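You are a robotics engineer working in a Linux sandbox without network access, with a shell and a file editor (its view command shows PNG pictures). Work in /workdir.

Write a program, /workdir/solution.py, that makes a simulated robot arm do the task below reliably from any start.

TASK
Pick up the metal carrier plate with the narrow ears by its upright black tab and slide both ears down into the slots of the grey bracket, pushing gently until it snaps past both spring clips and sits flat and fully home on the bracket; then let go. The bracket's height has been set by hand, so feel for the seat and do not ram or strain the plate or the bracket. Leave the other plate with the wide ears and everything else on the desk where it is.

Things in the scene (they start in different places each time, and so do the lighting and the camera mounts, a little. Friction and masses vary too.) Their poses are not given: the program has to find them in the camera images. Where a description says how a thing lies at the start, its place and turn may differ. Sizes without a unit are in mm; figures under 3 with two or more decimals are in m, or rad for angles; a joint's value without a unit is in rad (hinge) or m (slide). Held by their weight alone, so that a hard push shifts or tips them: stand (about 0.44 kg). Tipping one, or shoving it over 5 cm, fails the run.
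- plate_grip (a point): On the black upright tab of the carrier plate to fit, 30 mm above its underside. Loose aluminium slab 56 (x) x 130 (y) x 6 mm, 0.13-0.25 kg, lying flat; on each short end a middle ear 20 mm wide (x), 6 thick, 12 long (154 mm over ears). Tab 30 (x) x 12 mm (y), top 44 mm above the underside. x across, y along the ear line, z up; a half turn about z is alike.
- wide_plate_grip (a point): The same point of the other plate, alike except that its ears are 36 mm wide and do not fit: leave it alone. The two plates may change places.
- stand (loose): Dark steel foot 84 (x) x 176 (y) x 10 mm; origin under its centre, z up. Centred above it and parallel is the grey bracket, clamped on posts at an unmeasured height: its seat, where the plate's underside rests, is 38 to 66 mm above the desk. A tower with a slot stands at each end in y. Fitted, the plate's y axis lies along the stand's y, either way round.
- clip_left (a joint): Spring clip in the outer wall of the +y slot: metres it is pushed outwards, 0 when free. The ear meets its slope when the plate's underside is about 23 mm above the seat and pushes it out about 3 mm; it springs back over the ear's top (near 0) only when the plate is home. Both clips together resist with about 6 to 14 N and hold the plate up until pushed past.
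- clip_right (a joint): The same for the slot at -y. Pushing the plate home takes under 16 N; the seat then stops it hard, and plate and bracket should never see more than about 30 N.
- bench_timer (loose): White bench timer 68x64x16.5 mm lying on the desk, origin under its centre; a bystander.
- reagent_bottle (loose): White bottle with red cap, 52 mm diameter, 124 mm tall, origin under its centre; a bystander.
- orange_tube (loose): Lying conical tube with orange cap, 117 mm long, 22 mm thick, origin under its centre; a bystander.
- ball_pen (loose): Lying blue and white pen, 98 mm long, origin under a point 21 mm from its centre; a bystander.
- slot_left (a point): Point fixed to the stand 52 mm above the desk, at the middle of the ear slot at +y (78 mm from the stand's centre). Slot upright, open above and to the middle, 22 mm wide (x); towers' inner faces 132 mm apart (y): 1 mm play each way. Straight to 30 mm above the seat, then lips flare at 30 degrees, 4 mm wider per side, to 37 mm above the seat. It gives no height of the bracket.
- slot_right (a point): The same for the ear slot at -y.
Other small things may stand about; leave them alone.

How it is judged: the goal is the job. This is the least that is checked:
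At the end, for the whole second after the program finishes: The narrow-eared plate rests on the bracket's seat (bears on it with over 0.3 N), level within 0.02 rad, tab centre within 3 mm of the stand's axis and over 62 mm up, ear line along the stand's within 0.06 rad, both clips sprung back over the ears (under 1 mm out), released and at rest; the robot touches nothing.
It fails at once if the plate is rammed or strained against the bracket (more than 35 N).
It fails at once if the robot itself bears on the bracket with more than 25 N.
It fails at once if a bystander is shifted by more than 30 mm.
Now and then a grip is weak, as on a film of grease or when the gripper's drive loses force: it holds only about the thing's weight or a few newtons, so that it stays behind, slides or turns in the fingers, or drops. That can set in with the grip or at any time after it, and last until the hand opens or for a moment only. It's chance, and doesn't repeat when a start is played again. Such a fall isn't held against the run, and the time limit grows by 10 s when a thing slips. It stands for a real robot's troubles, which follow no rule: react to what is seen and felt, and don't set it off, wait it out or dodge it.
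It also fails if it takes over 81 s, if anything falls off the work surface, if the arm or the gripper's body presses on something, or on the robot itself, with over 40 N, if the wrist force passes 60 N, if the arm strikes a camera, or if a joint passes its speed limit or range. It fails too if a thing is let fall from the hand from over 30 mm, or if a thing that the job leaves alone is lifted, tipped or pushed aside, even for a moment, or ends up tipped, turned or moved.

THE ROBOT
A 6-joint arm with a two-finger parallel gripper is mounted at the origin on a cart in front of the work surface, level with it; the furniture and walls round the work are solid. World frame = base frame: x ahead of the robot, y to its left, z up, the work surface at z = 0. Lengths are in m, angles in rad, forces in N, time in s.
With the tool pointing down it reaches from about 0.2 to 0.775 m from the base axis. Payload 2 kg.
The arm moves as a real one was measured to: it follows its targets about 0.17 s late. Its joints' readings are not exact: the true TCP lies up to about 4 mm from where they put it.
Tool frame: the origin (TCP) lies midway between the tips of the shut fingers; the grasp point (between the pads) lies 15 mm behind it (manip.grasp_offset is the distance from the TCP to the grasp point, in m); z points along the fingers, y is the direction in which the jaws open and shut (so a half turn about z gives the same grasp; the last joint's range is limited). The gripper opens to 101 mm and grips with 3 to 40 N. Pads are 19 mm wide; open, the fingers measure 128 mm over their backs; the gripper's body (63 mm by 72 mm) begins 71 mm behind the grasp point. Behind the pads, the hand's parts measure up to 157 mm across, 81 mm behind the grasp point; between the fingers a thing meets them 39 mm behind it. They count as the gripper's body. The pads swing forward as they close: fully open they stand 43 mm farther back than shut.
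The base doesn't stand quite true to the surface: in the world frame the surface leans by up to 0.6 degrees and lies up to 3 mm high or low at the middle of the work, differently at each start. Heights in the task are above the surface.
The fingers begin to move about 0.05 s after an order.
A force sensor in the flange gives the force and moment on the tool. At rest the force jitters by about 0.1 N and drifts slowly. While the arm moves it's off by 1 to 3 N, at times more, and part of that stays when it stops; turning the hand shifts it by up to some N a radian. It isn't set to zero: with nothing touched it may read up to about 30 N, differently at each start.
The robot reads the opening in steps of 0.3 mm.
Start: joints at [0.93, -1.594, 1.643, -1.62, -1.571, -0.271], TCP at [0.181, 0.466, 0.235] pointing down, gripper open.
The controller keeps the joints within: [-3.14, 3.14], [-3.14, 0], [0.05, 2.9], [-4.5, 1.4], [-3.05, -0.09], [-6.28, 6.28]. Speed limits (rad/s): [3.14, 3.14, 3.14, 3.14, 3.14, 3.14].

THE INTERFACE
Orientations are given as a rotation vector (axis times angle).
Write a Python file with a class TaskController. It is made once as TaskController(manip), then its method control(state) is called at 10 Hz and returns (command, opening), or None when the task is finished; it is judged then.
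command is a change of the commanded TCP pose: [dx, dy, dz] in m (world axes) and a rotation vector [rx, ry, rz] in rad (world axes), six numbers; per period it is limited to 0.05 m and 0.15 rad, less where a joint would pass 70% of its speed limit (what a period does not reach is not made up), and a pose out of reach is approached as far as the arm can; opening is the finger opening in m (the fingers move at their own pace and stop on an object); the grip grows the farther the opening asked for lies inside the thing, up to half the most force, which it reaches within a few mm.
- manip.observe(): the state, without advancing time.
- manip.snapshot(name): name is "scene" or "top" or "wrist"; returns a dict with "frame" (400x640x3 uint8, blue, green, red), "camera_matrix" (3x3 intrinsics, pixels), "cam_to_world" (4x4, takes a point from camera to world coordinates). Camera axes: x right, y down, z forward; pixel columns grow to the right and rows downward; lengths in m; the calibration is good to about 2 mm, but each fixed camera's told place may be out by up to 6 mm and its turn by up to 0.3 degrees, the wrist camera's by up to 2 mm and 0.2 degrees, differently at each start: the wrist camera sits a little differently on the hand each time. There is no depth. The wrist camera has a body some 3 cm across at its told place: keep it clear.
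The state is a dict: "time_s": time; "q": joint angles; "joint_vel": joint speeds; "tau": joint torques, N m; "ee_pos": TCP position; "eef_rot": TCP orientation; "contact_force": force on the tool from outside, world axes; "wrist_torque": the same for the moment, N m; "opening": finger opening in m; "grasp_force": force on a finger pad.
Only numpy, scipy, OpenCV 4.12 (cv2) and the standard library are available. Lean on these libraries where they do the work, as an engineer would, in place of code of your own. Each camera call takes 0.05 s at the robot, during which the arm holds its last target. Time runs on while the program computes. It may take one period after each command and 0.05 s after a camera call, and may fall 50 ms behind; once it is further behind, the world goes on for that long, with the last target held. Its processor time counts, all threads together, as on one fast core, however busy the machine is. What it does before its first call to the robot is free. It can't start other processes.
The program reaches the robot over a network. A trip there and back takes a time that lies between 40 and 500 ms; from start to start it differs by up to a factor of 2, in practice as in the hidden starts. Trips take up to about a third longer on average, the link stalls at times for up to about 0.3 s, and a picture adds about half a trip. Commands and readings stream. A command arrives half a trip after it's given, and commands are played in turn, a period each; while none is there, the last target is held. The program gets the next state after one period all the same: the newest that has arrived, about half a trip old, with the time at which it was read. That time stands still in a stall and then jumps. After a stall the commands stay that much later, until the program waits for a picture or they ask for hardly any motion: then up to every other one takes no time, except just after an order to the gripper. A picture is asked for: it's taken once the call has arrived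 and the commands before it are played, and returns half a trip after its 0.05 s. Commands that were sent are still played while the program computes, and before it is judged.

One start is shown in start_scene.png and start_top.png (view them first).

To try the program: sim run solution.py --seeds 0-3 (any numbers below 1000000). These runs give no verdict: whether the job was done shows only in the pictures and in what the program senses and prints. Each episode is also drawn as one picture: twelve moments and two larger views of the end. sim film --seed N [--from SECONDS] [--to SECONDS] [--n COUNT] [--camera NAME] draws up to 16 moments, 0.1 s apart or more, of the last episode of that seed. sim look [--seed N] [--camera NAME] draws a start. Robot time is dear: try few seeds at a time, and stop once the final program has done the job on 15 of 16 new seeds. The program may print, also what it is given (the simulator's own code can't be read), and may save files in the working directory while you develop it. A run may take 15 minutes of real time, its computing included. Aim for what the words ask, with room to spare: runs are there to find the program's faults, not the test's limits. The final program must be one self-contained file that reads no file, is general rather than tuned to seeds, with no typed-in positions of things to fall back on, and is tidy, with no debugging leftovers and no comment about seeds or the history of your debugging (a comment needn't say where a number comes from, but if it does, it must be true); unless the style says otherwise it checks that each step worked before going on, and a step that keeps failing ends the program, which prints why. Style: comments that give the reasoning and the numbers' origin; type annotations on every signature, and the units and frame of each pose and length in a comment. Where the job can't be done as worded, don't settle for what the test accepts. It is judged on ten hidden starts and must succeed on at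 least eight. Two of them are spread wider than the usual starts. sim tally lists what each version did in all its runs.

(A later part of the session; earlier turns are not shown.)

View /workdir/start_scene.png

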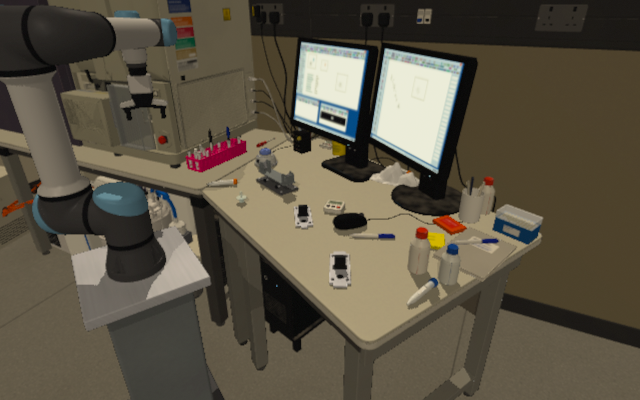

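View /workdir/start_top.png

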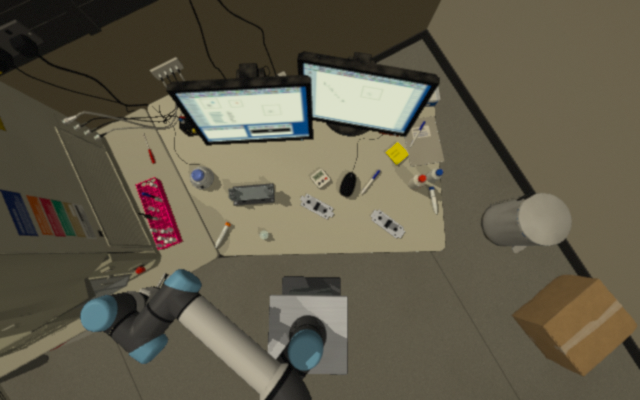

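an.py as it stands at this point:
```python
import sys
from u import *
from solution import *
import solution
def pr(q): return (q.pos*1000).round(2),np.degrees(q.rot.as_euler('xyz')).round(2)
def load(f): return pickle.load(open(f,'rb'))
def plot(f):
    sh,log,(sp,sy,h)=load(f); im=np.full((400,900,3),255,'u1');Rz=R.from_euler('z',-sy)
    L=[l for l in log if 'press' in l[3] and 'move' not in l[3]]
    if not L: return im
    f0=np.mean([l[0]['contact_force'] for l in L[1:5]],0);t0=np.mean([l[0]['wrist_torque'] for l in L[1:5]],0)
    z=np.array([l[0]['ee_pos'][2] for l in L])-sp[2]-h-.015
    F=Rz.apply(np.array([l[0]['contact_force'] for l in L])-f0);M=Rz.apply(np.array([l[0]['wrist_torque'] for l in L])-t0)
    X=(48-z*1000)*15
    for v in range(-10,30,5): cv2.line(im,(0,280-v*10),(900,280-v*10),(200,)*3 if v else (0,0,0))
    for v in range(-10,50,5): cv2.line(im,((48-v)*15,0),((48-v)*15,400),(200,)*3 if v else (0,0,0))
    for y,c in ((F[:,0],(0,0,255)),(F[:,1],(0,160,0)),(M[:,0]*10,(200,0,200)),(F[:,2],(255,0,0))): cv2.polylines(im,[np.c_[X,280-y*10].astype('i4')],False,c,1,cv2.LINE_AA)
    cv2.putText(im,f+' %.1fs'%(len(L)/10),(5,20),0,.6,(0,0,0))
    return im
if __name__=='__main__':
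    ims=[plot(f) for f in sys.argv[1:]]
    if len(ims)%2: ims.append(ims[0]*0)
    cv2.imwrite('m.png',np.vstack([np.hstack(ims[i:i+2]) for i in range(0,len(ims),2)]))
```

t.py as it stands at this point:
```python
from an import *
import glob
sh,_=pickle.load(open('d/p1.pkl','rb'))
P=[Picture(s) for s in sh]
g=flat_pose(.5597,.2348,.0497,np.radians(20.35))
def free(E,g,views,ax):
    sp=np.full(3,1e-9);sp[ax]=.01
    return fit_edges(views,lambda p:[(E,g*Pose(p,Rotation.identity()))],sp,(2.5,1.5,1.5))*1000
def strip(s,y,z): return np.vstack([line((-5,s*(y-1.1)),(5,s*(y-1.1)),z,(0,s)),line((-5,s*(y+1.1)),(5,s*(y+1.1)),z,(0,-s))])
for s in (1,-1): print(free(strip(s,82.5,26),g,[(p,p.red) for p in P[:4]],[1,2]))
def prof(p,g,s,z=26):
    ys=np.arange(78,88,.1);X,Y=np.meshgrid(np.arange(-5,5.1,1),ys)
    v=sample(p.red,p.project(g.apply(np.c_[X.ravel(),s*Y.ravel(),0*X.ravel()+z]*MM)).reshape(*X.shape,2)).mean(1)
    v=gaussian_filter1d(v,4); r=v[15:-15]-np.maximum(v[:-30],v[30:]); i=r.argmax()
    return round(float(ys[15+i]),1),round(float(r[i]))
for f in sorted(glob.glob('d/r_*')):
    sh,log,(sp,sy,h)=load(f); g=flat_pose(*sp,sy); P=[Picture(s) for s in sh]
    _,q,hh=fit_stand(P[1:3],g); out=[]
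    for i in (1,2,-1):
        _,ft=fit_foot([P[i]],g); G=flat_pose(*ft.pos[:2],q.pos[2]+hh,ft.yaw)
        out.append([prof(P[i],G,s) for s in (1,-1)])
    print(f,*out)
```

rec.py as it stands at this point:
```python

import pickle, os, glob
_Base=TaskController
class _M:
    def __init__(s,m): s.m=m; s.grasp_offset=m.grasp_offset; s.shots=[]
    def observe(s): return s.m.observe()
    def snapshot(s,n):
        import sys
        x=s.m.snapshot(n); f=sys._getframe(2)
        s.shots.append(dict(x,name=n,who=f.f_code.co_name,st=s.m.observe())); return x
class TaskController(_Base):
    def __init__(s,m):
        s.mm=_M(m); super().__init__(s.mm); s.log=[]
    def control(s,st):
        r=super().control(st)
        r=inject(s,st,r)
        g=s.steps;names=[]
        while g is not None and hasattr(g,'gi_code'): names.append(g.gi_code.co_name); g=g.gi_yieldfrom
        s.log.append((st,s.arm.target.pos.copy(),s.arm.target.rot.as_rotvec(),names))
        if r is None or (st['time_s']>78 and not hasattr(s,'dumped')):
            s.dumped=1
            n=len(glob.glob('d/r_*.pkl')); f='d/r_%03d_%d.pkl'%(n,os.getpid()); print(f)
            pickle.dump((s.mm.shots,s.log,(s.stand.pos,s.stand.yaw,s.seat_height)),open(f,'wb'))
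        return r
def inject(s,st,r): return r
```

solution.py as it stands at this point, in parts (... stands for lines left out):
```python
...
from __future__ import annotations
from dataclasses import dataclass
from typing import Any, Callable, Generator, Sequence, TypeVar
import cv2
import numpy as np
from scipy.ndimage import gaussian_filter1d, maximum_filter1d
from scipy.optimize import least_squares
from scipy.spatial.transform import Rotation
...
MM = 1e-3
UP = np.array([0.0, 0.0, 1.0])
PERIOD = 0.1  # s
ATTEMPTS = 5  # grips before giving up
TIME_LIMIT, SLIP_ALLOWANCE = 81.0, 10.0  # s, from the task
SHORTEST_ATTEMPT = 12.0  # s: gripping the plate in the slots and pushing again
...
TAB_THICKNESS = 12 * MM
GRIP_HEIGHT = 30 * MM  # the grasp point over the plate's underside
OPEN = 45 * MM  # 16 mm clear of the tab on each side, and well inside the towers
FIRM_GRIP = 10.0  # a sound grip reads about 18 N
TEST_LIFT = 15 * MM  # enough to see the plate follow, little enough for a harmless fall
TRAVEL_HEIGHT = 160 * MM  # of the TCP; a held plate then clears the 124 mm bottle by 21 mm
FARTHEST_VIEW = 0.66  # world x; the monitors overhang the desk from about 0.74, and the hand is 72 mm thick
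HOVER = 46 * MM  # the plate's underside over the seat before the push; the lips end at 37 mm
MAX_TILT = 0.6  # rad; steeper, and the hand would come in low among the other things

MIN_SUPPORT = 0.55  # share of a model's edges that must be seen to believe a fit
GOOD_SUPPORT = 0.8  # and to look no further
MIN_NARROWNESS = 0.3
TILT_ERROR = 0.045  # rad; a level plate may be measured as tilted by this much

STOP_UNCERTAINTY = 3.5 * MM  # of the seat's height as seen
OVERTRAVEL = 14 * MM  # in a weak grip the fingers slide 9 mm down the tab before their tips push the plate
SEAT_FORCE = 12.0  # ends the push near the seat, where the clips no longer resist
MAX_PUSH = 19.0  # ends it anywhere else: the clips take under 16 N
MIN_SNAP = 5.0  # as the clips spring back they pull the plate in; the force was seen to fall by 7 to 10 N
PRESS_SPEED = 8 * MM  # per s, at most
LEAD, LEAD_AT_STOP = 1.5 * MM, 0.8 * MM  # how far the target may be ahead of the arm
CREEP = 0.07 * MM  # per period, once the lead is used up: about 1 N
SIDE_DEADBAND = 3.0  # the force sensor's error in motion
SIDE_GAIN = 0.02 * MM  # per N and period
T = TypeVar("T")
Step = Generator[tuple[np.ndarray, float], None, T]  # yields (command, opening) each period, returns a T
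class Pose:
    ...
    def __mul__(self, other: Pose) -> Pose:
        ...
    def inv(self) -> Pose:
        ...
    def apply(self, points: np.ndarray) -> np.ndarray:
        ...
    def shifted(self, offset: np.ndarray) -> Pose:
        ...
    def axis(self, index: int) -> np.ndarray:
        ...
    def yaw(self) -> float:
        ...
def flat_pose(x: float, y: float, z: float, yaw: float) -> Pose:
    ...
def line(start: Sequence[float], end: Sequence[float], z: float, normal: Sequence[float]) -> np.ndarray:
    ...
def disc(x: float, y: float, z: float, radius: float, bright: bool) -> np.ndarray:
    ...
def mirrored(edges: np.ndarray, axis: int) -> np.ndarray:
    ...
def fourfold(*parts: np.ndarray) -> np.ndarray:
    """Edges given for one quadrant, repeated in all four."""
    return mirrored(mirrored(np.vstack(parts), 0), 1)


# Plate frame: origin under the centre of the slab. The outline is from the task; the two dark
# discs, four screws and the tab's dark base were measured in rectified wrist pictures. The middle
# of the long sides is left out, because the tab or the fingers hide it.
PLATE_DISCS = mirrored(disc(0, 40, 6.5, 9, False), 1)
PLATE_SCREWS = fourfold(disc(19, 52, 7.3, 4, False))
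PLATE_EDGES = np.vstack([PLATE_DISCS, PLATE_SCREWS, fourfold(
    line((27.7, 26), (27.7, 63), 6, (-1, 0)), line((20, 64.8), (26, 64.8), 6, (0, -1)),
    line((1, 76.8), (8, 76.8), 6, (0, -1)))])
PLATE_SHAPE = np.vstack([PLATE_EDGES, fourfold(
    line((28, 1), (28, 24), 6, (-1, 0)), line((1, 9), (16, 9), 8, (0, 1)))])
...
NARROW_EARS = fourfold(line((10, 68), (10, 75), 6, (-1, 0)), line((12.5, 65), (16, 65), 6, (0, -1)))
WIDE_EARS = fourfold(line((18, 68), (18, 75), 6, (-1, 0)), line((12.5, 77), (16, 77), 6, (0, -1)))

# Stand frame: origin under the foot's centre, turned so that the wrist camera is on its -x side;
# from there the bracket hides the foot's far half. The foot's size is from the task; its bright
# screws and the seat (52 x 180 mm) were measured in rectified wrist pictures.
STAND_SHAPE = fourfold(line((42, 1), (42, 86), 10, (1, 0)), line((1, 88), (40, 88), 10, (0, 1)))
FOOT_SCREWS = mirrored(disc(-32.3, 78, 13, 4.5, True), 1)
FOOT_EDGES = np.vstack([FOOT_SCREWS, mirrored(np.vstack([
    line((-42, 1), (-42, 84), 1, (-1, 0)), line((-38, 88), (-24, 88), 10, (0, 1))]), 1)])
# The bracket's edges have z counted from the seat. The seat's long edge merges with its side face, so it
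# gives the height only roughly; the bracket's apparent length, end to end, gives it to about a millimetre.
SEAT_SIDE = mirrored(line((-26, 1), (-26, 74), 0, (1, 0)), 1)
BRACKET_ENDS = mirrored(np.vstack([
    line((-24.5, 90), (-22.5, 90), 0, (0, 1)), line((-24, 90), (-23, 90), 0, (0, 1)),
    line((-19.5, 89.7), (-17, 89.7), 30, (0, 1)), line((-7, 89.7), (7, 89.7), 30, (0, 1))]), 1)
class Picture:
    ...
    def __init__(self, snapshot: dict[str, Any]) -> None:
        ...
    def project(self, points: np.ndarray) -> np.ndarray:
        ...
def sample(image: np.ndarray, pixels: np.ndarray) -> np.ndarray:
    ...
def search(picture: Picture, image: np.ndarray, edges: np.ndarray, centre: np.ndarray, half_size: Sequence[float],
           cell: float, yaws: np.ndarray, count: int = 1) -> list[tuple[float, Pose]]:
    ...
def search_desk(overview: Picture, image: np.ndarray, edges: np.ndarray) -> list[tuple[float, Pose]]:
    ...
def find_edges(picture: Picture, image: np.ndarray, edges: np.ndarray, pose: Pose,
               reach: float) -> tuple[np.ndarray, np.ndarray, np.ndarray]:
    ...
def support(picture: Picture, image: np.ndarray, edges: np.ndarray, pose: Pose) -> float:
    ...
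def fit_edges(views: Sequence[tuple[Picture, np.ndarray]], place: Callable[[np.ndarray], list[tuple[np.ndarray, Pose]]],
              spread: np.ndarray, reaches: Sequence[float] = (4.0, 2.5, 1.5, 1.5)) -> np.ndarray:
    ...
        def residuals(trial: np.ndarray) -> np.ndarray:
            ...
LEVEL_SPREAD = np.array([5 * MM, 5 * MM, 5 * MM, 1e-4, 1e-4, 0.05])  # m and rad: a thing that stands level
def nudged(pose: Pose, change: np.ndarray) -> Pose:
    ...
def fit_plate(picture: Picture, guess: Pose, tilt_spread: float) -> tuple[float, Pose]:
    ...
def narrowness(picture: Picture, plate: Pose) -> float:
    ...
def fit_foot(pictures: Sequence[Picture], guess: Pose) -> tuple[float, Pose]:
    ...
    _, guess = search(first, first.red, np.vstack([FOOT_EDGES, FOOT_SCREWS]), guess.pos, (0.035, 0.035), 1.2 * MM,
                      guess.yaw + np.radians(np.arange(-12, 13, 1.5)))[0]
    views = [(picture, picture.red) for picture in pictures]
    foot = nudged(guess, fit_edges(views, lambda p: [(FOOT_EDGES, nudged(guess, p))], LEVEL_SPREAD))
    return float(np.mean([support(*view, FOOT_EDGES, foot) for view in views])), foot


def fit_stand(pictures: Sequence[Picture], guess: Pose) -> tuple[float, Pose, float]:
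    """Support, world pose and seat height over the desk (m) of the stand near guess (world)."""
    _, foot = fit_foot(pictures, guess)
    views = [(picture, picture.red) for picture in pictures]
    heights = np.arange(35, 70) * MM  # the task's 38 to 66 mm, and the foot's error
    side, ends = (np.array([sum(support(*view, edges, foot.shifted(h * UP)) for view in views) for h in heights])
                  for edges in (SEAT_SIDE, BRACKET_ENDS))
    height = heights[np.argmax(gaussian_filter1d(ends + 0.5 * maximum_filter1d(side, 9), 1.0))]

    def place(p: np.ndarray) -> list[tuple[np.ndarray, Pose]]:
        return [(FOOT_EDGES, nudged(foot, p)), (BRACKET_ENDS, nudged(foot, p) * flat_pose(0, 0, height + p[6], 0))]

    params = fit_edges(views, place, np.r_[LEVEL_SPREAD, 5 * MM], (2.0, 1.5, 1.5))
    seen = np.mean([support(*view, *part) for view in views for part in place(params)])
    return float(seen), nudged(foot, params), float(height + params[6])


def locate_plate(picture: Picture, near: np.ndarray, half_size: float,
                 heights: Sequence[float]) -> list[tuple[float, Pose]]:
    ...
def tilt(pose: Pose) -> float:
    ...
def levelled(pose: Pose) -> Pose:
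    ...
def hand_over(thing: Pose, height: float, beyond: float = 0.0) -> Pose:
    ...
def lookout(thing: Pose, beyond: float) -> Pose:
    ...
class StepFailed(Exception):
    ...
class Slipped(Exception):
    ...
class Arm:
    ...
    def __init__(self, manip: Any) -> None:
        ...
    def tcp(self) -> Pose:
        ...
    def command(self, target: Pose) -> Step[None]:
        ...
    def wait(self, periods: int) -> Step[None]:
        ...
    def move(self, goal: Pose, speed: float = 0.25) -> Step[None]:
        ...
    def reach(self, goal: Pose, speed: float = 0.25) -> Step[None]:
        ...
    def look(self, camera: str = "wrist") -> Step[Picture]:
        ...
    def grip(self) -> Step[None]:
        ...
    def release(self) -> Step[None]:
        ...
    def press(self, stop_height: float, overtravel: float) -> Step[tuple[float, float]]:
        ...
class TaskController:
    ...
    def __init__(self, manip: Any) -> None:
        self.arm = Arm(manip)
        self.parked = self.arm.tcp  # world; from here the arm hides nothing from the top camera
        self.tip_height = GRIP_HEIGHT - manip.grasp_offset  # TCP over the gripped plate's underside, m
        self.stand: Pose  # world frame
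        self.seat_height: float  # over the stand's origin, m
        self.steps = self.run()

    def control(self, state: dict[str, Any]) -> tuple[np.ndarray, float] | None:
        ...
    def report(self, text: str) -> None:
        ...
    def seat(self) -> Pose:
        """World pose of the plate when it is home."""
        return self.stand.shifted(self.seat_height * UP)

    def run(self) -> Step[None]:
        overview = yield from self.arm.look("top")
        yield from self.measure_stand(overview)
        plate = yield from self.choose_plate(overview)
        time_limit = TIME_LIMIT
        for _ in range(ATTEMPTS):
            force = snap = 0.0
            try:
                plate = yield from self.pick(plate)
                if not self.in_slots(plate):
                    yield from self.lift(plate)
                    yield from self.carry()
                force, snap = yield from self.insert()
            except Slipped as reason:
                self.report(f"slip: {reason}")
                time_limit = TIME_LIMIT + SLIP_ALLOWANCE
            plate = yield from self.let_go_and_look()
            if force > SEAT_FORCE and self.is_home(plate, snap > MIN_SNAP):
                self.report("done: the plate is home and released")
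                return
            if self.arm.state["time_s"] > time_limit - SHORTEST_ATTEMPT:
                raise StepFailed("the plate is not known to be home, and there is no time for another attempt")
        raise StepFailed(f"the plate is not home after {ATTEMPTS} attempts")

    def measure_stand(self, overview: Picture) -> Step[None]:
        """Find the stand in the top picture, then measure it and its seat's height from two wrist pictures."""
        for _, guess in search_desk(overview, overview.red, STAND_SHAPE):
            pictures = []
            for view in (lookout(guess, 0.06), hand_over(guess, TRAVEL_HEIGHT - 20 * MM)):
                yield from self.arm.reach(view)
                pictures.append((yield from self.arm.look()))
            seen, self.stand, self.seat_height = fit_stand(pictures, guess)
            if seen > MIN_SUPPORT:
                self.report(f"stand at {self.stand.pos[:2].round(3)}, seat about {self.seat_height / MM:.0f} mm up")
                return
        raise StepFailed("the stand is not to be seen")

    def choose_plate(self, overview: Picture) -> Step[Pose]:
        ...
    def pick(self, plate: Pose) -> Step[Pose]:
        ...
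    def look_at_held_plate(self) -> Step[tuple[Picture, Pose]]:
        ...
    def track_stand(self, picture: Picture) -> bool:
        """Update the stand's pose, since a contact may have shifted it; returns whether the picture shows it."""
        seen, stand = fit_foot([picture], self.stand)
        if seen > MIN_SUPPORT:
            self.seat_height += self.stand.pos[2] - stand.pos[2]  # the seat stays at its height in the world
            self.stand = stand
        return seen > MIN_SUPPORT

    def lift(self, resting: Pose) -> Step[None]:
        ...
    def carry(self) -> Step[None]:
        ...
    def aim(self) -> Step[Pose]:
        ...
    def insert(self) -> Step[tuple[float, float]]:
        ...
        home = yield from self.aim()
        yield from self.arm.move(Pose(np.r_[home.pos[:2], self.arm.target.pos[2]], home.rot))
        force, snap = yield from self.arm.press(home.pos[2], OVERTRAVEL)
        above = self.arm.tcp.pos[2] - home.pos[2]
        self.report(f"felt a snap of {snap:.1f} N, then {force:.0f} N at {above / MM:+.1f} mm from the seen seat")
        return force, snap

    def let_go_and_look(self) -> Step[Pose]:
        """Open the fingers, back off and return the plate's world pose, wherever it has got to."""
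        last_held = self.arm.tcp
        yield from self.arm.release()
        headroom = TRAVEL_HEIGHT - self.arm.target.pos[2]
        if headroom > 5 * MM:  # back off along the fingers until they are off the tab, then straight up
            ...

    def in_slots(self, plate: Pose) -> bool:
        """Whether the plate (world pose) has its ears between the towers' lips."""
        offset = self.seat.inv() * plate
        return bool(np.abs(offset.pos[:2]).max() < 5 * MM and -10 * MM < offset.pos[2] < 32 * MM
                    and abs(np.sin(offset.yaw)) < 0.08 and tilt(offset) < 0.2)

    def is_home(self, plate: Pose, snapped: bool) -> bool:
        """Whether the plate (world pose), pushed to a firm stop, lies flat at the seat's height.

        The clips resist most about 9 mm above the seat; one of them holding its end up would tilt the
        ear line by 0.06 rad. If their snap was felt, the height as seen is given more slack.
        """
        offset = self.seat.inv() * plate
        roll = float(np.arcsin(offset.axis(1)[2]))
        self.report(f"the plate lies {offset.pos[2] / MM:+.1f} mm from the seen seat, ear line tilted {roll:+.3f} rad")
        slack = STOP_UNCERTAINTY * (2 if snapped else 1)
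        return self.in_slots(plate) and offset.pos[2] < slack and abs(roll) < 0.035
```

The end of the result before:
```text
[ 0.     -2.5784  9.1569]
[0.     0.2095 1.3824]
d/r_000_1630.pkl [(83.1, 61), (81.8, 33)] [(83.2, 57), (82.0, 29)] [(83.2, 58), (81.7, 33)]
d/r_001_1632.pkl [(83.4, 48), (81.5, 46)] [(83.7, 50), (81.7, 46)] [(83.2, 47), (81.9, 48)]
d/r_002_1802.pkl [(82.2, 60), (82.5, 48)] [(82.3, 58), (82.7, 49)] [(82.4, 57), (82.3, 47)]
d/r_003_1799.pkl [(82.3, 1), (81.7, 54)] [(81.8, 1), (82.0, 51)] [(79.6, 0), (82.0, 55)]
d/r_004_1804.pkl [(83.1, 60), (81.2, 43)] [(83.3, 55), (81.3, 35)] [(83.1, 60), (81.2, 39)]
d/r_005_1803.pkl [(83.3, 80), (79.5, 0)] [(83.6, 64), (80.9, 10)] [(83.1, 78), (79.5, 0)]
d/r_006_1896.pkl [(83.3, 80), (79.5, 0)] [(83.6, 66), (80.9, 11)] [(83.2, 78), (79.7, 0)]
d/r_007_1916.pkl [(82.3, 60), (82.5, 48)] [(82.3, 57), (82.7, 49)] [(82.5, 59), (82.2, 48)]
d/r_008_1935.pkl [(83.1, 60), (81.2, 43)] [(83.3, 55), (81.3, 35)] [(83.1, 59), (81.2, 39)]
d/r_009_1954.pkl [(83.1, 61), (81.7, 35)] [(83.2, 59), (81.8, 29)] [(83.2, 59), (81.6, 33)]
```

```bash
cd /workdir; python3 - <<'E'
s=open('solution.py').read()
def rep(a,b):
    global s
    assert s.count(a)==1,a
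    s=s.replace(a,b)
rep('''-> tuple[float, Pose, float]:
    """Support, world pose and seat height over the desk (m) of the stand near guess (world)."""''','''-> tuple[float, Pose, np.ndarray]:
    """Support, world pose and the seat's centre (m, stand frame) of the stand near guess (world).

    The stand is taken as level, so the desk's lean shows as a shift of the seat along y, of up to 1 mm.
    """''')
rep("flat_pose(0, 0, height + p[6], 0))]","flat_pose(0, p[6], height + p[7], 0))]")
rep("np.r_[LEVEL_SPREAD, 5 * MM], (2.0","np.r_[LEVEL_SPREAD, 1 * MM, 5 * MM], (2.0")
rep('''nudged(foot, params), float(height + params[6])
''','''nudged(foot, params), np.array([0.0, params[6], height + params[7]])


def clip_positions(picture: Picture, seat: Pose) -> np.ndarray:
    """How far (m) the +y and the -y clip stand from the centre of the seat (world pose); NaN where unlit.

    A clip's top shows as a bright strip 2 mm wide, about 82 mm out and 26 mm above the seat.
    """
    outward = np.arange(78, 88, 0.1) * MM
    positions = []
    for side in (1, -1):
        grid = np.stack(np.meshgrid(np.arange(-5, 6) * MM, side * outward, [26 * MM]), -1)[:, :, 0]
        pixels = picture.project(seat.apply(grid.reshape(-1, 3))).reshape(*grid.shape[:2], 2)
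        profile = gaussian_filter1d(sample(picture.red, pixels).mean(axis=1), 4)
        ridge = profile[15:-15] - np.maximum(profile[:-30], profile[30:])  # against 1.5 mm to either side
        positions.append(outward[15 + ridge.argmax()] if ridge.max() > 12 else np.nan)
    return np.array(positions)
''')
rep("        self.seat_height: float  # over the stand's origin, m\n","        self.seat_centre: np.ndarray  # m, stand frame\n        self.free_clips: np.ndarray  # the clips' positions in the empty bracket, m from its centre\n")
rep("self.stand.shifted(self.seat_height * UP)","self.stand * flat_pose(*self.seat_centre, 0)")
rep("seen, self.stand, self.seat_height = fit_stand","seen, self.stand, self.seat_centre = fit_stand")
rep('''                self.report(f"stand at {self.stand.pos[:2].round(3)}, seat about {self.seat_height / MM:.0f} mm up")
''','''                self.free_clips = clip_positions(pictures[0], self.seat)
                self.report(f"stand at {self.stand.pos[:2].round(3)}, seat {self.seat_centre[2] / MM:.0f} mm up")
''')
rep("self.seat_height += self","self.seat_centre[2] += self")
rep("and self.is_home(plate, snap > MIN_SNAP):","and (yield from self.is_home(plate, snap > MIN_SNAP)):")
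a=s.index("    def is_home")
s=s[:a]+'''    def is_home(self, plate: Pose, snapped: bool) -> Step[bool]:
        """Whether the plate (world pose), pushed to a firm stop, lies flat on the seat with the clips back.

        The clips resist most about 9 mm above the seat; one of them holding its end up would tilt the
        ear line by 0.06 rad. If their snap was felt, the height as seen is given more slack. A clip
        that is not back stands about 3 mm out; one that is unlit cannot be judged.
        """
        clips_out = clip_positions((yield from self.arm.look()), self.seat) - self.free_clips
        offset = self.seat.inv() * plate
        roll = float(np.arcsin(offset.axis(1)[2]))
        self.report(f"the plate lies {offset.pos[2] / MM:+.1f} mm from the seen seat, ear line tilted {roll:+.3f} rad, "
                    f"clips {(clips_out / MM).round(1)} mm out")
        slack = STOP_UNCERTAINTY * (2 if snapped else 1)
        return self.in_slots(plate) and offset.pos[2] < slack and abs(roll) < 0.035 and not any(clips_out > 1.5 * MM)
'''
rep("OVERTRAVEL = 14 * MM  # in a weak grip the fingers slide 9 mm down the tab","OVERTRAVEL = 17 * MM  # in a weak grip the fingers slide some 11 mm down the tab")
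rep("disc(-32.3, 78","disc(-32, 78")
rep("# of the long sides is left out, because the tab or the fingers hide it.","# of the long sides is left out, because the tab or the fingers hide it. The bright outline shows\n# 0.2 to 0.3 mm inside its true place, and is modelled there.")
open('solution.py','w').write(s)
E
sed -i 's/s.seat_height/s.seat_centre[2]/' rec.py
cat > t.py <<'E'
from an import *
import glob
for f in sorted(glob.glob('d/r_*')):
    sh,log,(sp,sy,h)=load(f); g=flat_pose(*sp,sy); P=[Picture(s) for s in sh]
    se,q,c=fit_stand(P[1:3],g); free=clip_positions(P[1],q*flat_pose(*c,0)); out=[]
    for p,s in zip(P,sh):
      if s['who']=='let_go_and_look':
        su,ft=fit_foot([p],g); cc=c.copy();cc[2]+=q.pos[2]-ft.pos[2]
        out.append((round(su,2),((clip_positions(p,ft*flat_pose(*cc,0))-free)*1000).round(1)))
    print(f,round(se,2),(c*1000).round(1),(free*1000).round(1),*out)
E
python3 t.py; cat solution.py; awk 'length>120' solution.py
```

```text
d/r_000_1630.pkl 0.97 [ 0.   0.2 50.9] [83.1 81.9] (1.0, array([-0.2,  0. ]))
d/r_001_1632.pkl 0.97 [ 0.   0.2 57.1] [83.2 81.8] (0.0, array([nan, nan])) (0.98, array([-0.2,  0.3]))
d/r_002_1802.pkl 0.99 [ 0.  -0.1 40.2] [82.6 82.1] (0.99, array([-0.1,  0.1]))
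d/r_003_1799.pkl 0.81 [ 0.   0.6 48.7] [ nan 81.7] (1.0, array([nan, 0.6]))
d/r_004_1804.pkl 0.94 [ 0.   0.2 38. ] [83.  81.3] (1.0, array([-0.1,  0.1]))
d/r_005_1803.pkl 0.94 [ 0.  -0.2 57. ] [83.5  nan] (1.0, array([-0.2,  nan]))
d/r_006_1896.pkl 0.93 [ 0.  -0.2 57.1] [83.5  nan] (0.98, array([1.9, nan])) (0.99, array([-0.1,  nan]))
d/r_007_1916.pkl 0.99 [ 0.  -0.1 40.2] [82.6 82.1] (1.0, array([0., 0.]))
d/r_008_1935.pkl 0.94 [ 0.   0.2 38. ] [83.  81.3] (1.0, array([-0.1,  0.1]))
d/r_009_1954.pkl 0.98 [ 0.   0.2 51. ] [83.1 81.7] (1.0, array([1.4, 1.9])) (1.0, array([0., 0.]))
"""Fit the narrow-eared carrier plate into the bracket.

The top camera finds the stand and the plates roughly; the wrist camera tells the ears apart and
measures each pose by fitting an edge model. The plate is pushed down until the seat is felt, let
go, and checked by sight. After a slip it is found again, wherever it lies, and gripped anew.
"""
from __future__ import annotations

from dataclasses import dataclass
from typing import Any, Callable, Generator, Sequence, TypeVar

import cv2
import numpy as np
from scipy.ndimage import gaussian_filter1d, maximum_filter1d
from scipy.optimize import least_squares
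from scipy.spatial.transform import Rotation

cv2.setNumThreads(1)  # all threads' processor time is charged, so more of them gain nothing

MM = 1e-3
UP = np.array([0.0, 0.0, 1.0])
PERIOD = 0.1  # s
ATTEMPTS = 5  # grips before giving up
TIME_LIMIT, SLIP_ALLOWANCE = 81.0, 10.0  # s, from the task
SHORTEST_ATTEMPT = 12.0  # s: gripping the plate in the slots and pushing again

# Lengths are in m and forces in N; heights are in the world frame unless said otherwise.
TAB_THICKNESS = 12 * MM
GRIP_HEIGHT = 30 * MM  # the grasp point over the plate's underside
OPEN = 45 * MM  # 16 mm clear of the tab on each side, and well inside the towers
FIRM_GRIP = 10.0  # a sound grip reads about 18 N
TEST_LIFT = 15 * MM  # enough to see the plate follow, little enough for a harmless fall
TRAVEL_HEIGHT = 160 * MM  # of the TCP; a held plate then clears the 124 mm bottle by 21 mm
FARTHEST_VIEW = 0.66  # world x; the monitors overhang the desk from about 0.74, and the hand is 72 mm thick
HOVER = 46 * MM  # the plate's underside over the seat before the push; the lips end at 37 mm
MAX_TILT = 0.6  # rad; steeper, and the hand would come in low among the other things

MIN_SUPPORT = 0.55  # share of a model's edges that must be seen to believe a fit
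GOOD_SUPPORT = 0.8  # and to look no further
MIN_NARROWNESS = 0.3
TILT_ERROR = 0.045  # rad; a level plate may be measured as tilted by this much

STOP_UNCERTAINTY = 3.5 * MM  # of the seat's height as seen
OVERTRAVEL = 17 * MM  # in a weak grip the fingers slide some 11 mm down the tab before their tips push the plate
SEAT_FORCE = 12.0  # ends the push near the seat, where the clips no longer resist
MAX_PUSH = 19.0  # ends it anywhere else: the clips take under 16 N
MIN_SNAP = 5.0  # as the clips spring back they pull the plate in; the force was seen to fall by 7 to 10 N
PRESS_SPEED = 8 * MM  # per s, at most
LEAD, LEAD_AT_STOP = 1.5 * MM, 0.8 * MM  # how far the target may be ahead of the arm
CREEP = 0.07 * MM  # per period, once the lead is used up: about 1 N
SIDE_DEADBAND = 3.0  # the force sensor's error in motion
SIDE_GAIN = 0.02 * MM  # per N and period

T = TypeVar("T")
Step = Generator[tuple[np.ndarray, float], None, T]  # yields (command, opening) each period, returns a T


# ---------------------------------------------------------------- geometry

@dataclass(frozen=True)
class Pose:
    """Rigid pose of a child frame in a parent frame: position in m, and rotation."""
    pos: np.ndarray
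    rot: Rotation

    def __mul__(self, other: Pose) -> Pose:
        return Pose(self.apply(other.pos), self.rot * other.rot)

    def inv(self) -> Pose:
        return Pose(-self.rot.inv().apply(self.pos), self.rot.inv())

    def apply(self, points: np.ndarray) -> np.ndarray:
        """Points from the child frame to the parent frame (m)."""
        return self.rot.apply(points) + self.pos

    def shifted(self, offset: np.ndarray) -> Pose:
        """The same pose moved by offset (m, parent axes)."""
        return Pose(self.pos + offset, self.rot)

    def axis(self, index: int) -> np.ndarray:
        """The child's x, y or z axis in the parent frame."""
        return self.rot.as_matrix()[:, index]

    @property
    def yaw(self) -> float:
        """Heading of the child's x axis in the parent frame (rad)."""
        return float(np.arctan2(self.axis(0)[1], self.axis(0)[0]))


def flat_pose(x: float, y: float, z: float, yaw: float) -> Pose:
    """A level pose (m, rad, parent frame)."""
    return Pose(np.array([x, y, z], float), Rotation.from_euler("z", yaw))


# ---------------------------------------------------------------- edge models
# An edge model is an array with one row per edge point, in the object's frame:
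# position (3, m) and the unit normal towards the brighter side (3).

def line(start: Sequence[float], end: Sequence[float], z: float, normal: Sequence[float]) -> np.ndarray:
    """Edge points every 2 mm from start to end (x, y) at height z; all in mm, object frame."""
    count = max(2, int(np.linalg.norm(np.subtract(end, start)) / 2) + 1)
    return np.array([[x * MM, y * MM, z * MM, *normal, 0.0] for x, y in np.linspace(start, end, count)])


def disc(x: float, y: float, z: float, radius: float, bright: bool) -> np.ndarray:
    """Edge points round a bright or dark disc; centre and radius in mm, object frame."""
    turn = np.linspace(0, 2 * np.pi, int(4 * radius), endpoint=False)
    outward = np.c_[np.cos(turn), np.sin(turn), np.zeros_like(turn)]
    return np.c_[(np.array([x, y, z]) + radius * outward) * MM, -outward if bright else outward]


def mirrored(edges: np.ndarray, axis: int) -> np.ndarray:
    """The edges together with their mirror image along the object's x (0) or y (1)."""
    image = edges.copy()
    image[:, [axis, axis + 3]] *= -1
    return np.vstack([edges, image])


def fourfold(*parts: np.ndarray) -> np.ndarray:
    """Edges given for one quadrant, repeated in all four."""
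    return mirrored(mirrored(np.vstack(parts), 0), 1)


# Plate frame: origin under the centre of the slab. The outline is from the task; the two dark
# discs, four screws and the tab's dark base were measured in rectified wrist pictures. The middle
# of the long sides is left out, because the tab or the fingers hide it. The bright outline shows
# 0.2 to 0.3 mm inside its true place, and is modelled there.
PLATE_DISCS = mirrored(disc(0, 40, 6.5, 9, False), 1)
PLATE_SCREWS = fourfold(disc(19, 52, 7.3, 4, False))
PLATE_EDGES = np.vstack([PLATE_DISCS, PLATE_SCREWS, fourfold(
    line((27.7, 26), (27.7, 63), 6, (-1, 0)), line((20, 64.8), (26, 64.8), 6, (0, -1)),
    line((1, 76.8), (8, 76.8), 6, (0, -1)))])
PLATE_SHAPE = np.vstack([PLATE_EDGES, fourfold(
    line((28, 1), (28, 24), 6, (-1, 0)), line((1, 9), (16, 9), 8, (0, 1)))])
# The edges that only one of the two plates has.
NARROW_EARS = fourfold(line((10, 68), (10, 75), 6, (-1, 0)), line((12.5, 65), (16, 65), 6, (0, -1)))
WIDE_EARS = fourfold(line((18, 68), (18, 75), 6, (-1, 0)), line((12.5, 77), (16, 77), 6, (0, -1)))

# Stand frame: origin under the foot's centre, turned so that the wrist camera is on its -x side;
# from there the bracket hides the foot's far half. The foot's size is from the task; its bright
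# screws and the seat (52 x 180 mm) were measured in rectified wrist pictures.
STAND_SHAPE = fourfold(line((42, 1), (42, 86), 10, (1, 0)), line((1, 88), (40, 88), 10, (0, 1)))
FOOT_SCREWS = mirrored(disc(-32, 78, 13, 4.5, True), 1)
FOOT_EDGES = np.vstack([FOOT_SCREWS, mirrored(np.vstack([
    line((-42, 1), (-42, 84), 1, (-1, 0)), line((-38, 88), (-24, 88), 10, (0, 1))]), 1)])
# The bracket's edges have z counted from the seat. The seat's long edge merges with its side face, so it
# gives the height only roughly; the bracket's apparent length, end to end, gives it to about a millimetre.
SEAT_SIDE = mirrored(line((-26, 1), (-26, 74), 0, (1, 0)), 1)
BRACKET_ENDS = mirrored(np.vstack([
    line((-24.5, 90), (-22.5, 90), 0, (0, 1)), line((-24, 90), (-23, 90), 0, (0, 1)),
    line((-19.5, 89.7), (-17, 89.7), 30, (0, 1)), line((-7, 89.7), (7, 89.7), 30, (0, 1))]), 1)


# ---------------------------------------------------------------- vision

class Picture:
    """A calibrated picture. Against the tan desk the plates are brightest in blue, the stand darkest in red."""

    def __init__(self, snapshot: dict[str, Any]) -> None:
        frame = snapshot["frame"].astype(np.float32)
        self.matrix = np.asarray(snapshot["camera_matrix"])
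        to_world = np.asarray(snapshot["cam_to_world"])
        self.camera = Pose(to_world[:3, 3].copy(), Rotation.from_matrix(to_world[:3, :3]))  # world frame
        self.blue = cv2.GaussianBlur(frame[..., 0], (0, 0), 0.6)
        self.red = cv2.GaussianBlur(frame[..., 2], (0, 0), 0.6)

    def project(self, points: np.ndarray) -> np.ndarray:
        """Pixels of points (m, world frame)."""
        rays = (points - self.camera.pos) @ (self.camera.rot.as_matrix() @ self.matrix.T)
        return rays[..., :2] / np.maximum(rays[..., 2:], 1e-3)


def sample(image: np.ndarray, pixels: np.ndarray) -> np.ndarray:
    """Interpolated image values at a two-dimensional array of pixels."""
    return cv2.remap(image, pixels.astype(np.float32), None, cv2.INTER_CUBIC, borderMode=cv2.BORDER_REPLICATE)


def search(picture: Picture, image: np.ndarray, edges: np.ndarray, centre: np.ndarray, half_size: Sequence[float],
           cell: float, yaws: np.ndarray, count: int = 1) -> list[tuple[float, Pose]]:
    """The best level placements (score, world pose) of an edge model, at least 60 mm apart.

    Its origin is tried within half_size (x, y; m) of centre (m, world) on a grid of cell (m), at
    each of yaws (rad). The score, at most 1, is how well the directions of the brightness
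    gradients agree with the model's normals, which hardly depends on light and shadow.
    """
    margin = int(np.linalg.norm(edges[:, :2], axis=1).max() / cell) + 2
    reach = (np.asarray(half_size) / cell).astype(int)
    xs, ys = (centre[i] + cell * np.arange(-reach[i] - margin, reach[i] + margin + 1) for i in (0, 1))
    grid = np.stack(np.meshgrid(xs, ys, [centre[2] + edges[:, 2].mean()], indexing="ij"), -1)[:, :, 0]
    level = cv2.GaussianBlur(np.log(np.maximum(sample(image, picture.project(grid)), 0) + 10), (0, 0), 0.8)
    slope = np.stack(np.gradient(level), -1)
    slope /= np.linalg.norm(slope, axis=-1, keepdims=True) + 0.03  # 3 % a cell is about the noise
    scores = []
    for yaw in yaws:
        turn = Rotation.from_euler("z", yaw)
        cells = np.rint(turn.apply(edges[:, :3])[:, :2] / cell).astype(int) + margin
        template = np.zeros((2 * margin + 1, 2 * margin + 1, 2), np.float32)
        np.add.at(template, tuple(cells.T), turn.apply(edges[:, 3:])[:, :2] / len(edges))
        scores.append(cv2.matchTemplate(slope, template, cv2.TM_CCORR))
    best, best_yaw = np.max(scores, axis=0), np.argmax(scores, axis=0)
    found = []
    for _ in range(count):
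        i, j = np.unravel_index(best.argmax(), best.shape)
        found.append((float(best[i, j]), flat_pose(xs[i + margin], ys[j + margin], centre[2], yaws[best_yaw[i, j]])))
        cv2.circle(best, (int(j), int(i)), int(60 * MM / cell), -1.0, -1)
    return found


def search_desk(overview: Picture, image: np.ndarray, edges: np.ndarray) -> list[tuple[float, Pose]]:
    """Likely placements (score, world pose) of a thing anywhere in the arm's reach, from the top picture."""
    found = search(overview, image, edges, np.array([0.5, 0.0, 0.0]), (0.25, 0.55), 3 * MM,
                   np.radians(np.arange(-90, 90, 6)), 3)
    return [(score, pose) for score, pose in found
            if score > 0.6 * found[0][0] and np.linalg.norm(pose.pos) < 0.775]


def find_edges(picture: Picture, image: np.ndarray, edges: np.ndarray, pose: Pose,
               reach: float) -> tuple[np.ndarray, np.ndarray, np.ndarray]:
    """Look up to reach (pixels) across each model edge, placed at pose (world), for a step in brightness.

    Returns the pixel of each step, the edge's normal in the picture, and a weight from 0 (none) to 1.
    """
    points, normals = pose.apply(edges[:, :3]), pose.rot.apply(edges[:, 3:])
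    pixels = picture.project(points)
    along = picture.project(points + MM * np.cross(pose.axis(2), normals)) - pixels
    along /= np.linalg.norm(along, axis=1, keepdims=True) + 1e-9
    across = along[:, ::-1] * (1, -1)
    across *= np.sign(np.sum(across * (picture.project(points + MM * normals) - pixels), axis=1, keepdims=True))
    step = 0.25  # pixels
    offsets = np.arange(-reach - 1, reach + 1 + step / 2, step)
    lines = pixels[:, None] + offsets[:, None] * across[:, None]
    profile = np.mean([sample(image, lines + side * along[:, None]) for side in (-0.8, 0, 0.8)], axis=0)
    rise, offsets = profile[:, 6:] - profile[:, :-6], offsets[3:-3]
    is_peak = (rise[:, 1:-1] >= rise[:, :-2]) & (rise[:, 1:-1] > rise[:, 2:])
    # The square root lets a faint edge in the right place win over a shadow's edge farther off.
    merit = np.sqrt(np.maximum(rise[:, 1:-1], 0)) * is_peak / (1 + (offsets[1:-1] / reach) ** 2)
    rows, peak = np.arange(len(edges)), merit.argmax(axis=1) + 1
    before, top, after = rise[rows, peak - 1], rise[rows, peak], rise[rows, peak + 1]
    shift = offsets[peak] + step * np.clip(0.5 * (after - before) / (2 * top - before - after + 1e-6), -1, 1)
    inside = np.all((pixels > 3) & (pixels < np.array(image.shape[::-1]) - 4), axis=1)
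    weight = np.clip((top - 2) / 6, 0, 1) * (merit.max(axis=1) > 0) * inside  # noise is about 2 grey levels
    return pixels + shift[:, None] * across, across, weight


def support(picture: Picture, image: np.ndarray, edges: np.ndarray, pose: Pose) -> float:
    """The share of the model's edges that the picture shows within a pixel of where pose (world) puts them."""
    found, _, weight = find_edges(picture, image, edges, pose, 1.5)
    return float(np.mean(weight * (np.linalg.norm(found - picture.project(pose.apply(edges[:, :3])), axis=1) < 1)))


def fit_edges(views: Sequence[tuple[Picture, np.ndarray]], place: Callable[[np.ndarray], list[tuple[np.ndarray, Pose]]],
              spread: np.ndarray, reaches: Sequence[float] = (4.0, 2.5, 1.5, 1.5)) -> np.ndarray:
    """The parameters with which the (edges, world pose) parts from place(parameters) best match all views.

    The parameters start at zero; spread is how far each is expected to be from that. The edges are
    sought anew for each of reaches (pixels).
    """
    params = np.zeros(len(spread))
    for reach in reaches:
< truncated lines 270-452 >
...       return
            self.target = self.tcp
        raise StepFailed(f"the arm does not get to {goal.pos.round(3)}")

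    def look(self, camera: str = "wrist") -> Step[Picture]:
        yield from self.wait(1)
        picture = Picture(self.manip.snapshot(camera))
        self.state = self.manip.observe()
        return picture

    def grip(self) -> Step[None]:
        """Close on the tab and check that it is between the pads and firmly pinched."""
        self.opening = 0.0
        for _ in range(25):
            yield from self.wait(1)
            if self.state["grasp_force"] > FIRM_GRIP:
                break
        yield from self.wait(2)
        if abs(self.state["opening"] - TAB_THICKNESS) > 3 * MM or self.state["grasp_force"] < FIRM_GRIP:
            raise Slipped(f"the grip is {self.state['opening'] / MM:.1f} mm wide with {self.state['grasp_force']:.0f} N")
        self.holding = True

    def release(self) -> Step[None]:
        """Open the fingers and wait until they are clear of the tab."""
        self.holding, self.opening = False, OPEN
        for _ in range(30):
            yield from self.wait(1)
            if self.state["opening"] > OPEN - 8 * MM:
                return
        raise StepFailed("the fingers do not open")

    def press(self, stop_height: float, overtravel: float) -> Step[tuple[float, float]]:
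        """Push down until something stops the hand, then take the load off.

        Returns the final force and the snap (N): how far the force had fallen just before the stop.
        The stop is expected with the TCP at stop_height (m, world) and sought to overtravel (m) below.
        The arm yields like a spring (13 N/mm was measured), so keeping the target only a short lead
        below the last reported height bounds the force however late the reports are.
        """
        readings = []
        for _ in range(4):
            yield from self.wait(1)
            readings.append(self.state["contact_force"])
        zero, start, read_at = np.mean(readings, axis=0), self.target.pos, -1.0
        trace = []
        while True:
            force, height = self.state["contact_force"] - zero, self.state["ee_pos"][2]
            trace.append((height, force[2]))
            at_stop = height < stop_height + STOP_UNCERTAINTY
            if force[2] > (SEAT_FORCE if at_stop else MAX_PUSH) or height < stop_height - overtravel:
                break
            step = np.zeros(3)
            if self.state["time_s"] > read_at:  # while the link stalls there is nothing to go by
                lead = LEAD_AT_STOP if height < stop_height + STOP_UNCERTAINTY + LEAD else LEAD
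                step[2] = -np.clip(self.target.pos[2] - (height - lead), CREEP, PRESS_SPEED * PERIOD)
                # Give way sideways, so that the lips steer the plate rather than shove the stand.
                step[:2] = SIDE_GAIN * (force[:2] - np.clip(force[:2], -SIDE_DEADBAND, SIDE_DEADBAND))
            read_at = self.state["time_s"]
            if np.linalg.norm((self.target.pos + step - start)[:2]) > 6 * MM:
                step[:2] = 0
            yield from self.command(self.target.shifted(step))
        yield from self.wait(1)
        yield from self.move(Pose(self.tcp.pos, self.target.rot))
        heights, pushes = np.transpose(trace)
        falls = np.maximum.accumulate(pushes) - pushes
        return float(force[2]), float(falls[heights < height + 2 * MM].max())


# ---------------------------------------------------------------- the job

class TaskController:
    """Fits the narrow-eared plate into the bracket."""

    def __init__(self, manip: Any) -> None:
        self.arm = Arm(manip)
        self.parked = self.arm.tcp  # world; from here the arm hides nothing from the top camera
        self.tip_height = GRIP_HEIGHT - manip.grasp_offset  # TCP over the gripped plate's underside, m
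        self.stand: Pose  # world frame
        self.seat_centre: np.ndarray  # m, stand frame
        self.free_clips: np.ndarray  # the clips' positions in the empty bracket, m from its centre
        self.steps = self.run()

    def control(self, state: dict[str, Any]) -> tuple[np.ndarray, float] | None:
        self.arm.state = state
        try:
            return next(self.steps, None)
        except StepFailed as reason:
            self.report(f"stopped: {reason}")
            return None

    def report(self, text: str) -> None:
        print(f"{self.arm.state['time_s']:5.1f} s  {text}")

    @property
    def seat(self) -> Pose:
        """World pose of the plate when it is home."""
        return self.stand * flat_pose(*self.seat_centre, 0)

    def run(self) -> Step[None]:
        overview = yield from self.arm.look("top")
        yield from self.measure_stand(overview)
        plate = yield from self.choose_plate(overview)
        time_limit = TIME_LIMIT
        for _ in range(ATTEMPTS):
            force = snap = 0.0
            try:
                plate = yield from self.pick(plate)
                if not self.in_slots(plate):
                    yield from self.lift(plate)
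                    yield from self.carry()
                force, snap = yield from self.insert()
            except Slipped as reason:
                self.report(f"slip: {reason}")
                time_limit = TIME_LIMIT + SLIP_ALLOWANCE
            plate = yield from self.let_go_and_look()
            if force > SEAT_FORCE and (yield from self.is_home(plate, snap > MIN_SNAP)):
                self.report("done: the plate is home and released")
                return
            if self.arm.state["time_s"] > time_limit - SHORTEST_ATTEMPT:
                raise StepFailed("the plate is not known to be home, and there is no time for another attempt")
        raise StepFailed(f"the plate is not home after {ATTEMPTS} attempts")

    def measure_stand(self, overview: Picture) -> Step[None]:
        """Find the stand in the top picture, then measure it and its seat's height from two wrist pictures."""
        for _, guess in search_desk(overview, overview.red, STAND_SHAPE):
            pictures = []
            for view in (lookout(guess, 0.06), hand_over(guess, TRAVEL_HEIGHT - 20 * MM)):
                yield from self.arm.reach(view)
                pictures.append((yield from self.arm.look()))
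            seen, self.stand, self.seat_centre = fit_stand(pictures, guess)
            if seen > MIN_SUPPORT:
                self.free_clips = clip_positions(pictures[0], self.seat)
                self.report(f"stand at {self.stand.pos[:2].round(3)}, seat {self.seat_centre[2] / MM:.0f} mm up")
                return
        raise StepFailed("the stand is not to be seen")

    def choose_plate(self, overview: Picture) -> Step[Pose]:
        """Visit the plates that the top picture shows; returns the world pose of the one with narrow ears."""
        guesses = [guess for _, guess in search_desk(overview, overview.blue, PLATE_SHAPE)]
        for turned in (False, True):  # turning the hand in line with a plate moves its shadow off or on
            for guess in guesses:
                yield from self.arm.reach(lookout(guess if turned else flat_pose(*guess.pos, 0), 0.04))
                picture = yield from self.arm.look()
                for ears, plate in locate_plate(picture, guess.pos, 0.03, [0.0])[:1]:
                    self.report(f"plate at {plate.pos[:2].round(3)}, narrowness {ears:+.2f}")
                    if ears > MIN_NARROWNESS:
                        return plate
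        raise StepFailed("no plate with narrow ears is to be seen")

    def pick(self, plate: Pose) -> Step[Pose]:
        """Grip the tab of the plate at a world pose; returns that pose as measured from close by."""
        if tilt(plate) > MAX_TILT:
            raise StepFailed("the plate lies too steeply to be gripped")
        plate = levelled(plate)
        close_view = hand_over(plate, 60 * MM, 10 * MM)  # the fingertips stay 16 mm over the tab
        if self.arm.target.pos[2] > close_view.pos[2] + 30 * MM:
            yield from self.arm.move(close_view.shifted((self.arm.target.pos[2] - close_view.pos[2]) * UP))
        yield from self.arm.reach(close_view, 0.15)
        seen, measured = fit_plate((yield from self.arm.look()), plate, 0.1)
        if seen < MIN_SUPPORT:
            raise Slipped("the plate is not where it was seen")
        plate = levelled(measured)
        yield from self.arm.move(hand_over(plate, 50 * MM))
        yield from self.arm.reach(hand_over(plate, self.tip_height), 0.06)
        yield from self.arm.grip()
        return plate

    def look_at_held_plate(self) -> Step[tuple[Picture, Pose]]:
        """A wrist picture, and the world pose of the plate in it, wherever it has slid or turned in the fingers."""
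        for _ in range(3):
            picture = yield from self.arm.look()
            gripped = self.arm.tcp * hand_over(flat_pose(0, 0, 0, 0), self.tip_height).inv()
            seen, plate = fit_plate(picture, gripped, 0.1)
            if seen > GOOD_SUPPORT:
                return picture, plate
            plates = locate_plate(picture, gripped.pos, 0.025, gripped.pos[2] + np.arange(-30, 11, 10) * MM)
            if plates or seen > MIN_SUPPORT:
                return picture, plates[0][1] if plates else plate
            yield from self.arm.wait(4)  # if it has just fallen, the fingers will tell in a moment
        # Opening the fingers now might drop it, so this is not treated as a slip.
        raise StepFailed("the fingers hold something, but the plate is not to be seen in them")

    def track_stand(self, picture: Picture) -> bool:
        """Update the stand's pose, since a contact may have shifted it; returns whether the picture shows it."""
        seen, stand = fit_foot([picture], self.stand)
        if seen > MIN_SUPPORT:
            self.seat_centre[2] += self.stand.pos[2] - stand.pos[2]  # the seat stays at its height in the world
            self.stand = stand
        return seen > MIN_SUPPORT

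    def lift(self, resting: Pose) -> Step[None]:
        """Lift the plate a little from where it rests (world); if it does not follow, set it back down."""
        yield from self.arm.reach(self.arm.target.shifted(TEST_LIFT * UP), 0.05)
        _, plate = yield from self.look_at_held_plate()
        slip = resting.shifted(TEST_LIFT * UP).inv() * plate
        if abs(slip.pos[2]) > 3 * MM or tilt(slip) > 2 * TILT_ERROR or self.arm.state["grasp_force"] < FIRM_GRIP:
            gap = np.clip(plate.pos[2] - resting.pos[2] - 2 * MM, 0, TEST_LIFT)
            yield from self.arm.move(self.arm.target.shifted(-gap * UP), 0.03)
            raise Slipped(f"the grip is weak: on lifting, the plate slid {-slip.pos[2] / MM:.0f} mm")

    def carry(self) -> Step[None]:
        """Take the plate over everything on the desk to above the stand."""
        yield from self.arm.move(self.arm.target.shifted((TRAVEL_HEIGHT - self.arm.target.pos[2]) * UP), 0.15)
        yield from self.arm.reach(hand_over(self.stand, TRAVEL_HEIGHT), 0.2)
        home = yield from self.aim()
        yield from self.arm.reach(home.shifted(HOVER * UP), 0.08)

    def aim(self) -> Step[Pose]:
        """World pose of the TCP that puts the held plate on the seat.

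        Plate and stand are measured in the same picture, so errors of the camera's mount and of the
        arm's joints cancel.
        """
        picture, plate = yield from self.look_at_held_plate()
        if not self.track_stand(picture):
            raise StepFailed("the stand is not to be seen under the plate")
        return self.seat * levelled(plate).inv() * self.arm.tcp

    def insert(self) -> Step[tuple[float, float]]:
        """Push the held plate down the slots, past the clips; returns the final force and the snap felt (N)."""
        home = yield from self.aim()
        yield from self.arm.move(Pose(np.r_[home.pos[:2], self.arm.target.pos[2]], home.rot))
        force, snap = yield from self.arm.press(home.pos[2], OVERTRAVEL)
        above = self.arm.tcp.pos[2] - home.pos[2]
        self.report(f"felt a snap of {snap:.1f} N, then {force:.0f} N at {above / MM:+.1f} mm from the seen seat")
        return force, snap

    def let_go_and_look(self) -> Step[Pose]:
        """Open the fingers, back off and return the plate's world pose, wherever it has got to."""
        last_held = self.arm.tcp
        yield from self.arm.release()
        headroom = TRAVEL_HEIGHT - self.arm.target.pos[2]
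        if headroom > 5 * MM:  # back off along the fingers until they are off the tab, then straight up
            clear = self.arm.target.shifted(-min(headroom, 45 * MM) * self.arm.target.axis(2))
            yield from self.arm.move(clear, 0.1)
            yield from self.arm.move(clear.shifted((TRAVEL_HEIGHT - clear.pos[2]) * UP))
        spot = flat_pose(*last_held.pos, last_held.yaw + np.pi)
        yield from self.arm.reach(lookout(spot, 0.04))
        picture = yield from self.arm.look()
        if np.linalg.norm((spot.pos - self.stand.pos)[:2]) < 0.12 and self.track_stand(picture):
            seen, plate = fit_plate(picture, self.seat, 0.1)
            if seen > GOOD_SUPPORT:
                return plate
        for ears, plate in locate_plate(picture, spot.pos, 0.12, np.arange(0, 0.11, 0.015)):
            if ears > MIN_NARROWNESS or self.in_slots(plate):
                return plate
        yield from self.arm.reach(self.parked)
        return (yield from self.choose_plate((yield from self.arm.look("top"))))

    def in_slots(self, plate: Pose) -> bool:
        """Whether the plate (world pose) has its ears between the towers' lips."""
        offset = self.seat.inv() * plate
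        return bool(np.abs(offset.pos[:2]).max() < 5 * MM and -10 * MM < offset.pos[2] < 32 * MM
                    and abs(np.sin(offset.yaw)) < 0.08 and tilt(offset) < 0.2)

    def is_home(self, plate: Pose, snapped: bool) -> Step[bool]:
        """Whether the plate (world pose), pushed to a firm stop, lies flat on the seat with the clips back.

        The clips resist most about 9 mm above the seat; one of them holding its end up would tilt the
        ear line by 0.06 rad. If their snap was felt, the height as seen is given more slack. A clip
        that is not back stands about 3 mm out; one that is unlit cannot be judged.
        """
        clips_out = clip_positions((yield from self.arm.look()), self.seat) - self.free_clips
        offset = self.seat.inv() * plate
        roll = float(np.arcsin(offset.axis(1)[2]))
        self.report(f"the plate lies {offset.pos[2] / MM:+.1f} mm from the seen seat, ear line tilted {roll:+.3f} rad, "
                    f"clips {(clips_out / MM).round(1)} mm out")
        slack = STOP_UNCERTAINTY * (2 if snapped else 1)
        return self.in_slots(plate) and offset.pos[2] < slack and abs(roll) < 0.035 and not any(clips_out > 1.5 * MM)
            raise Slipped(f"the grip is {self.state['opening'] / MM:.1f} mm wide with {self.state['grasp_force']:.0f} N")
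```

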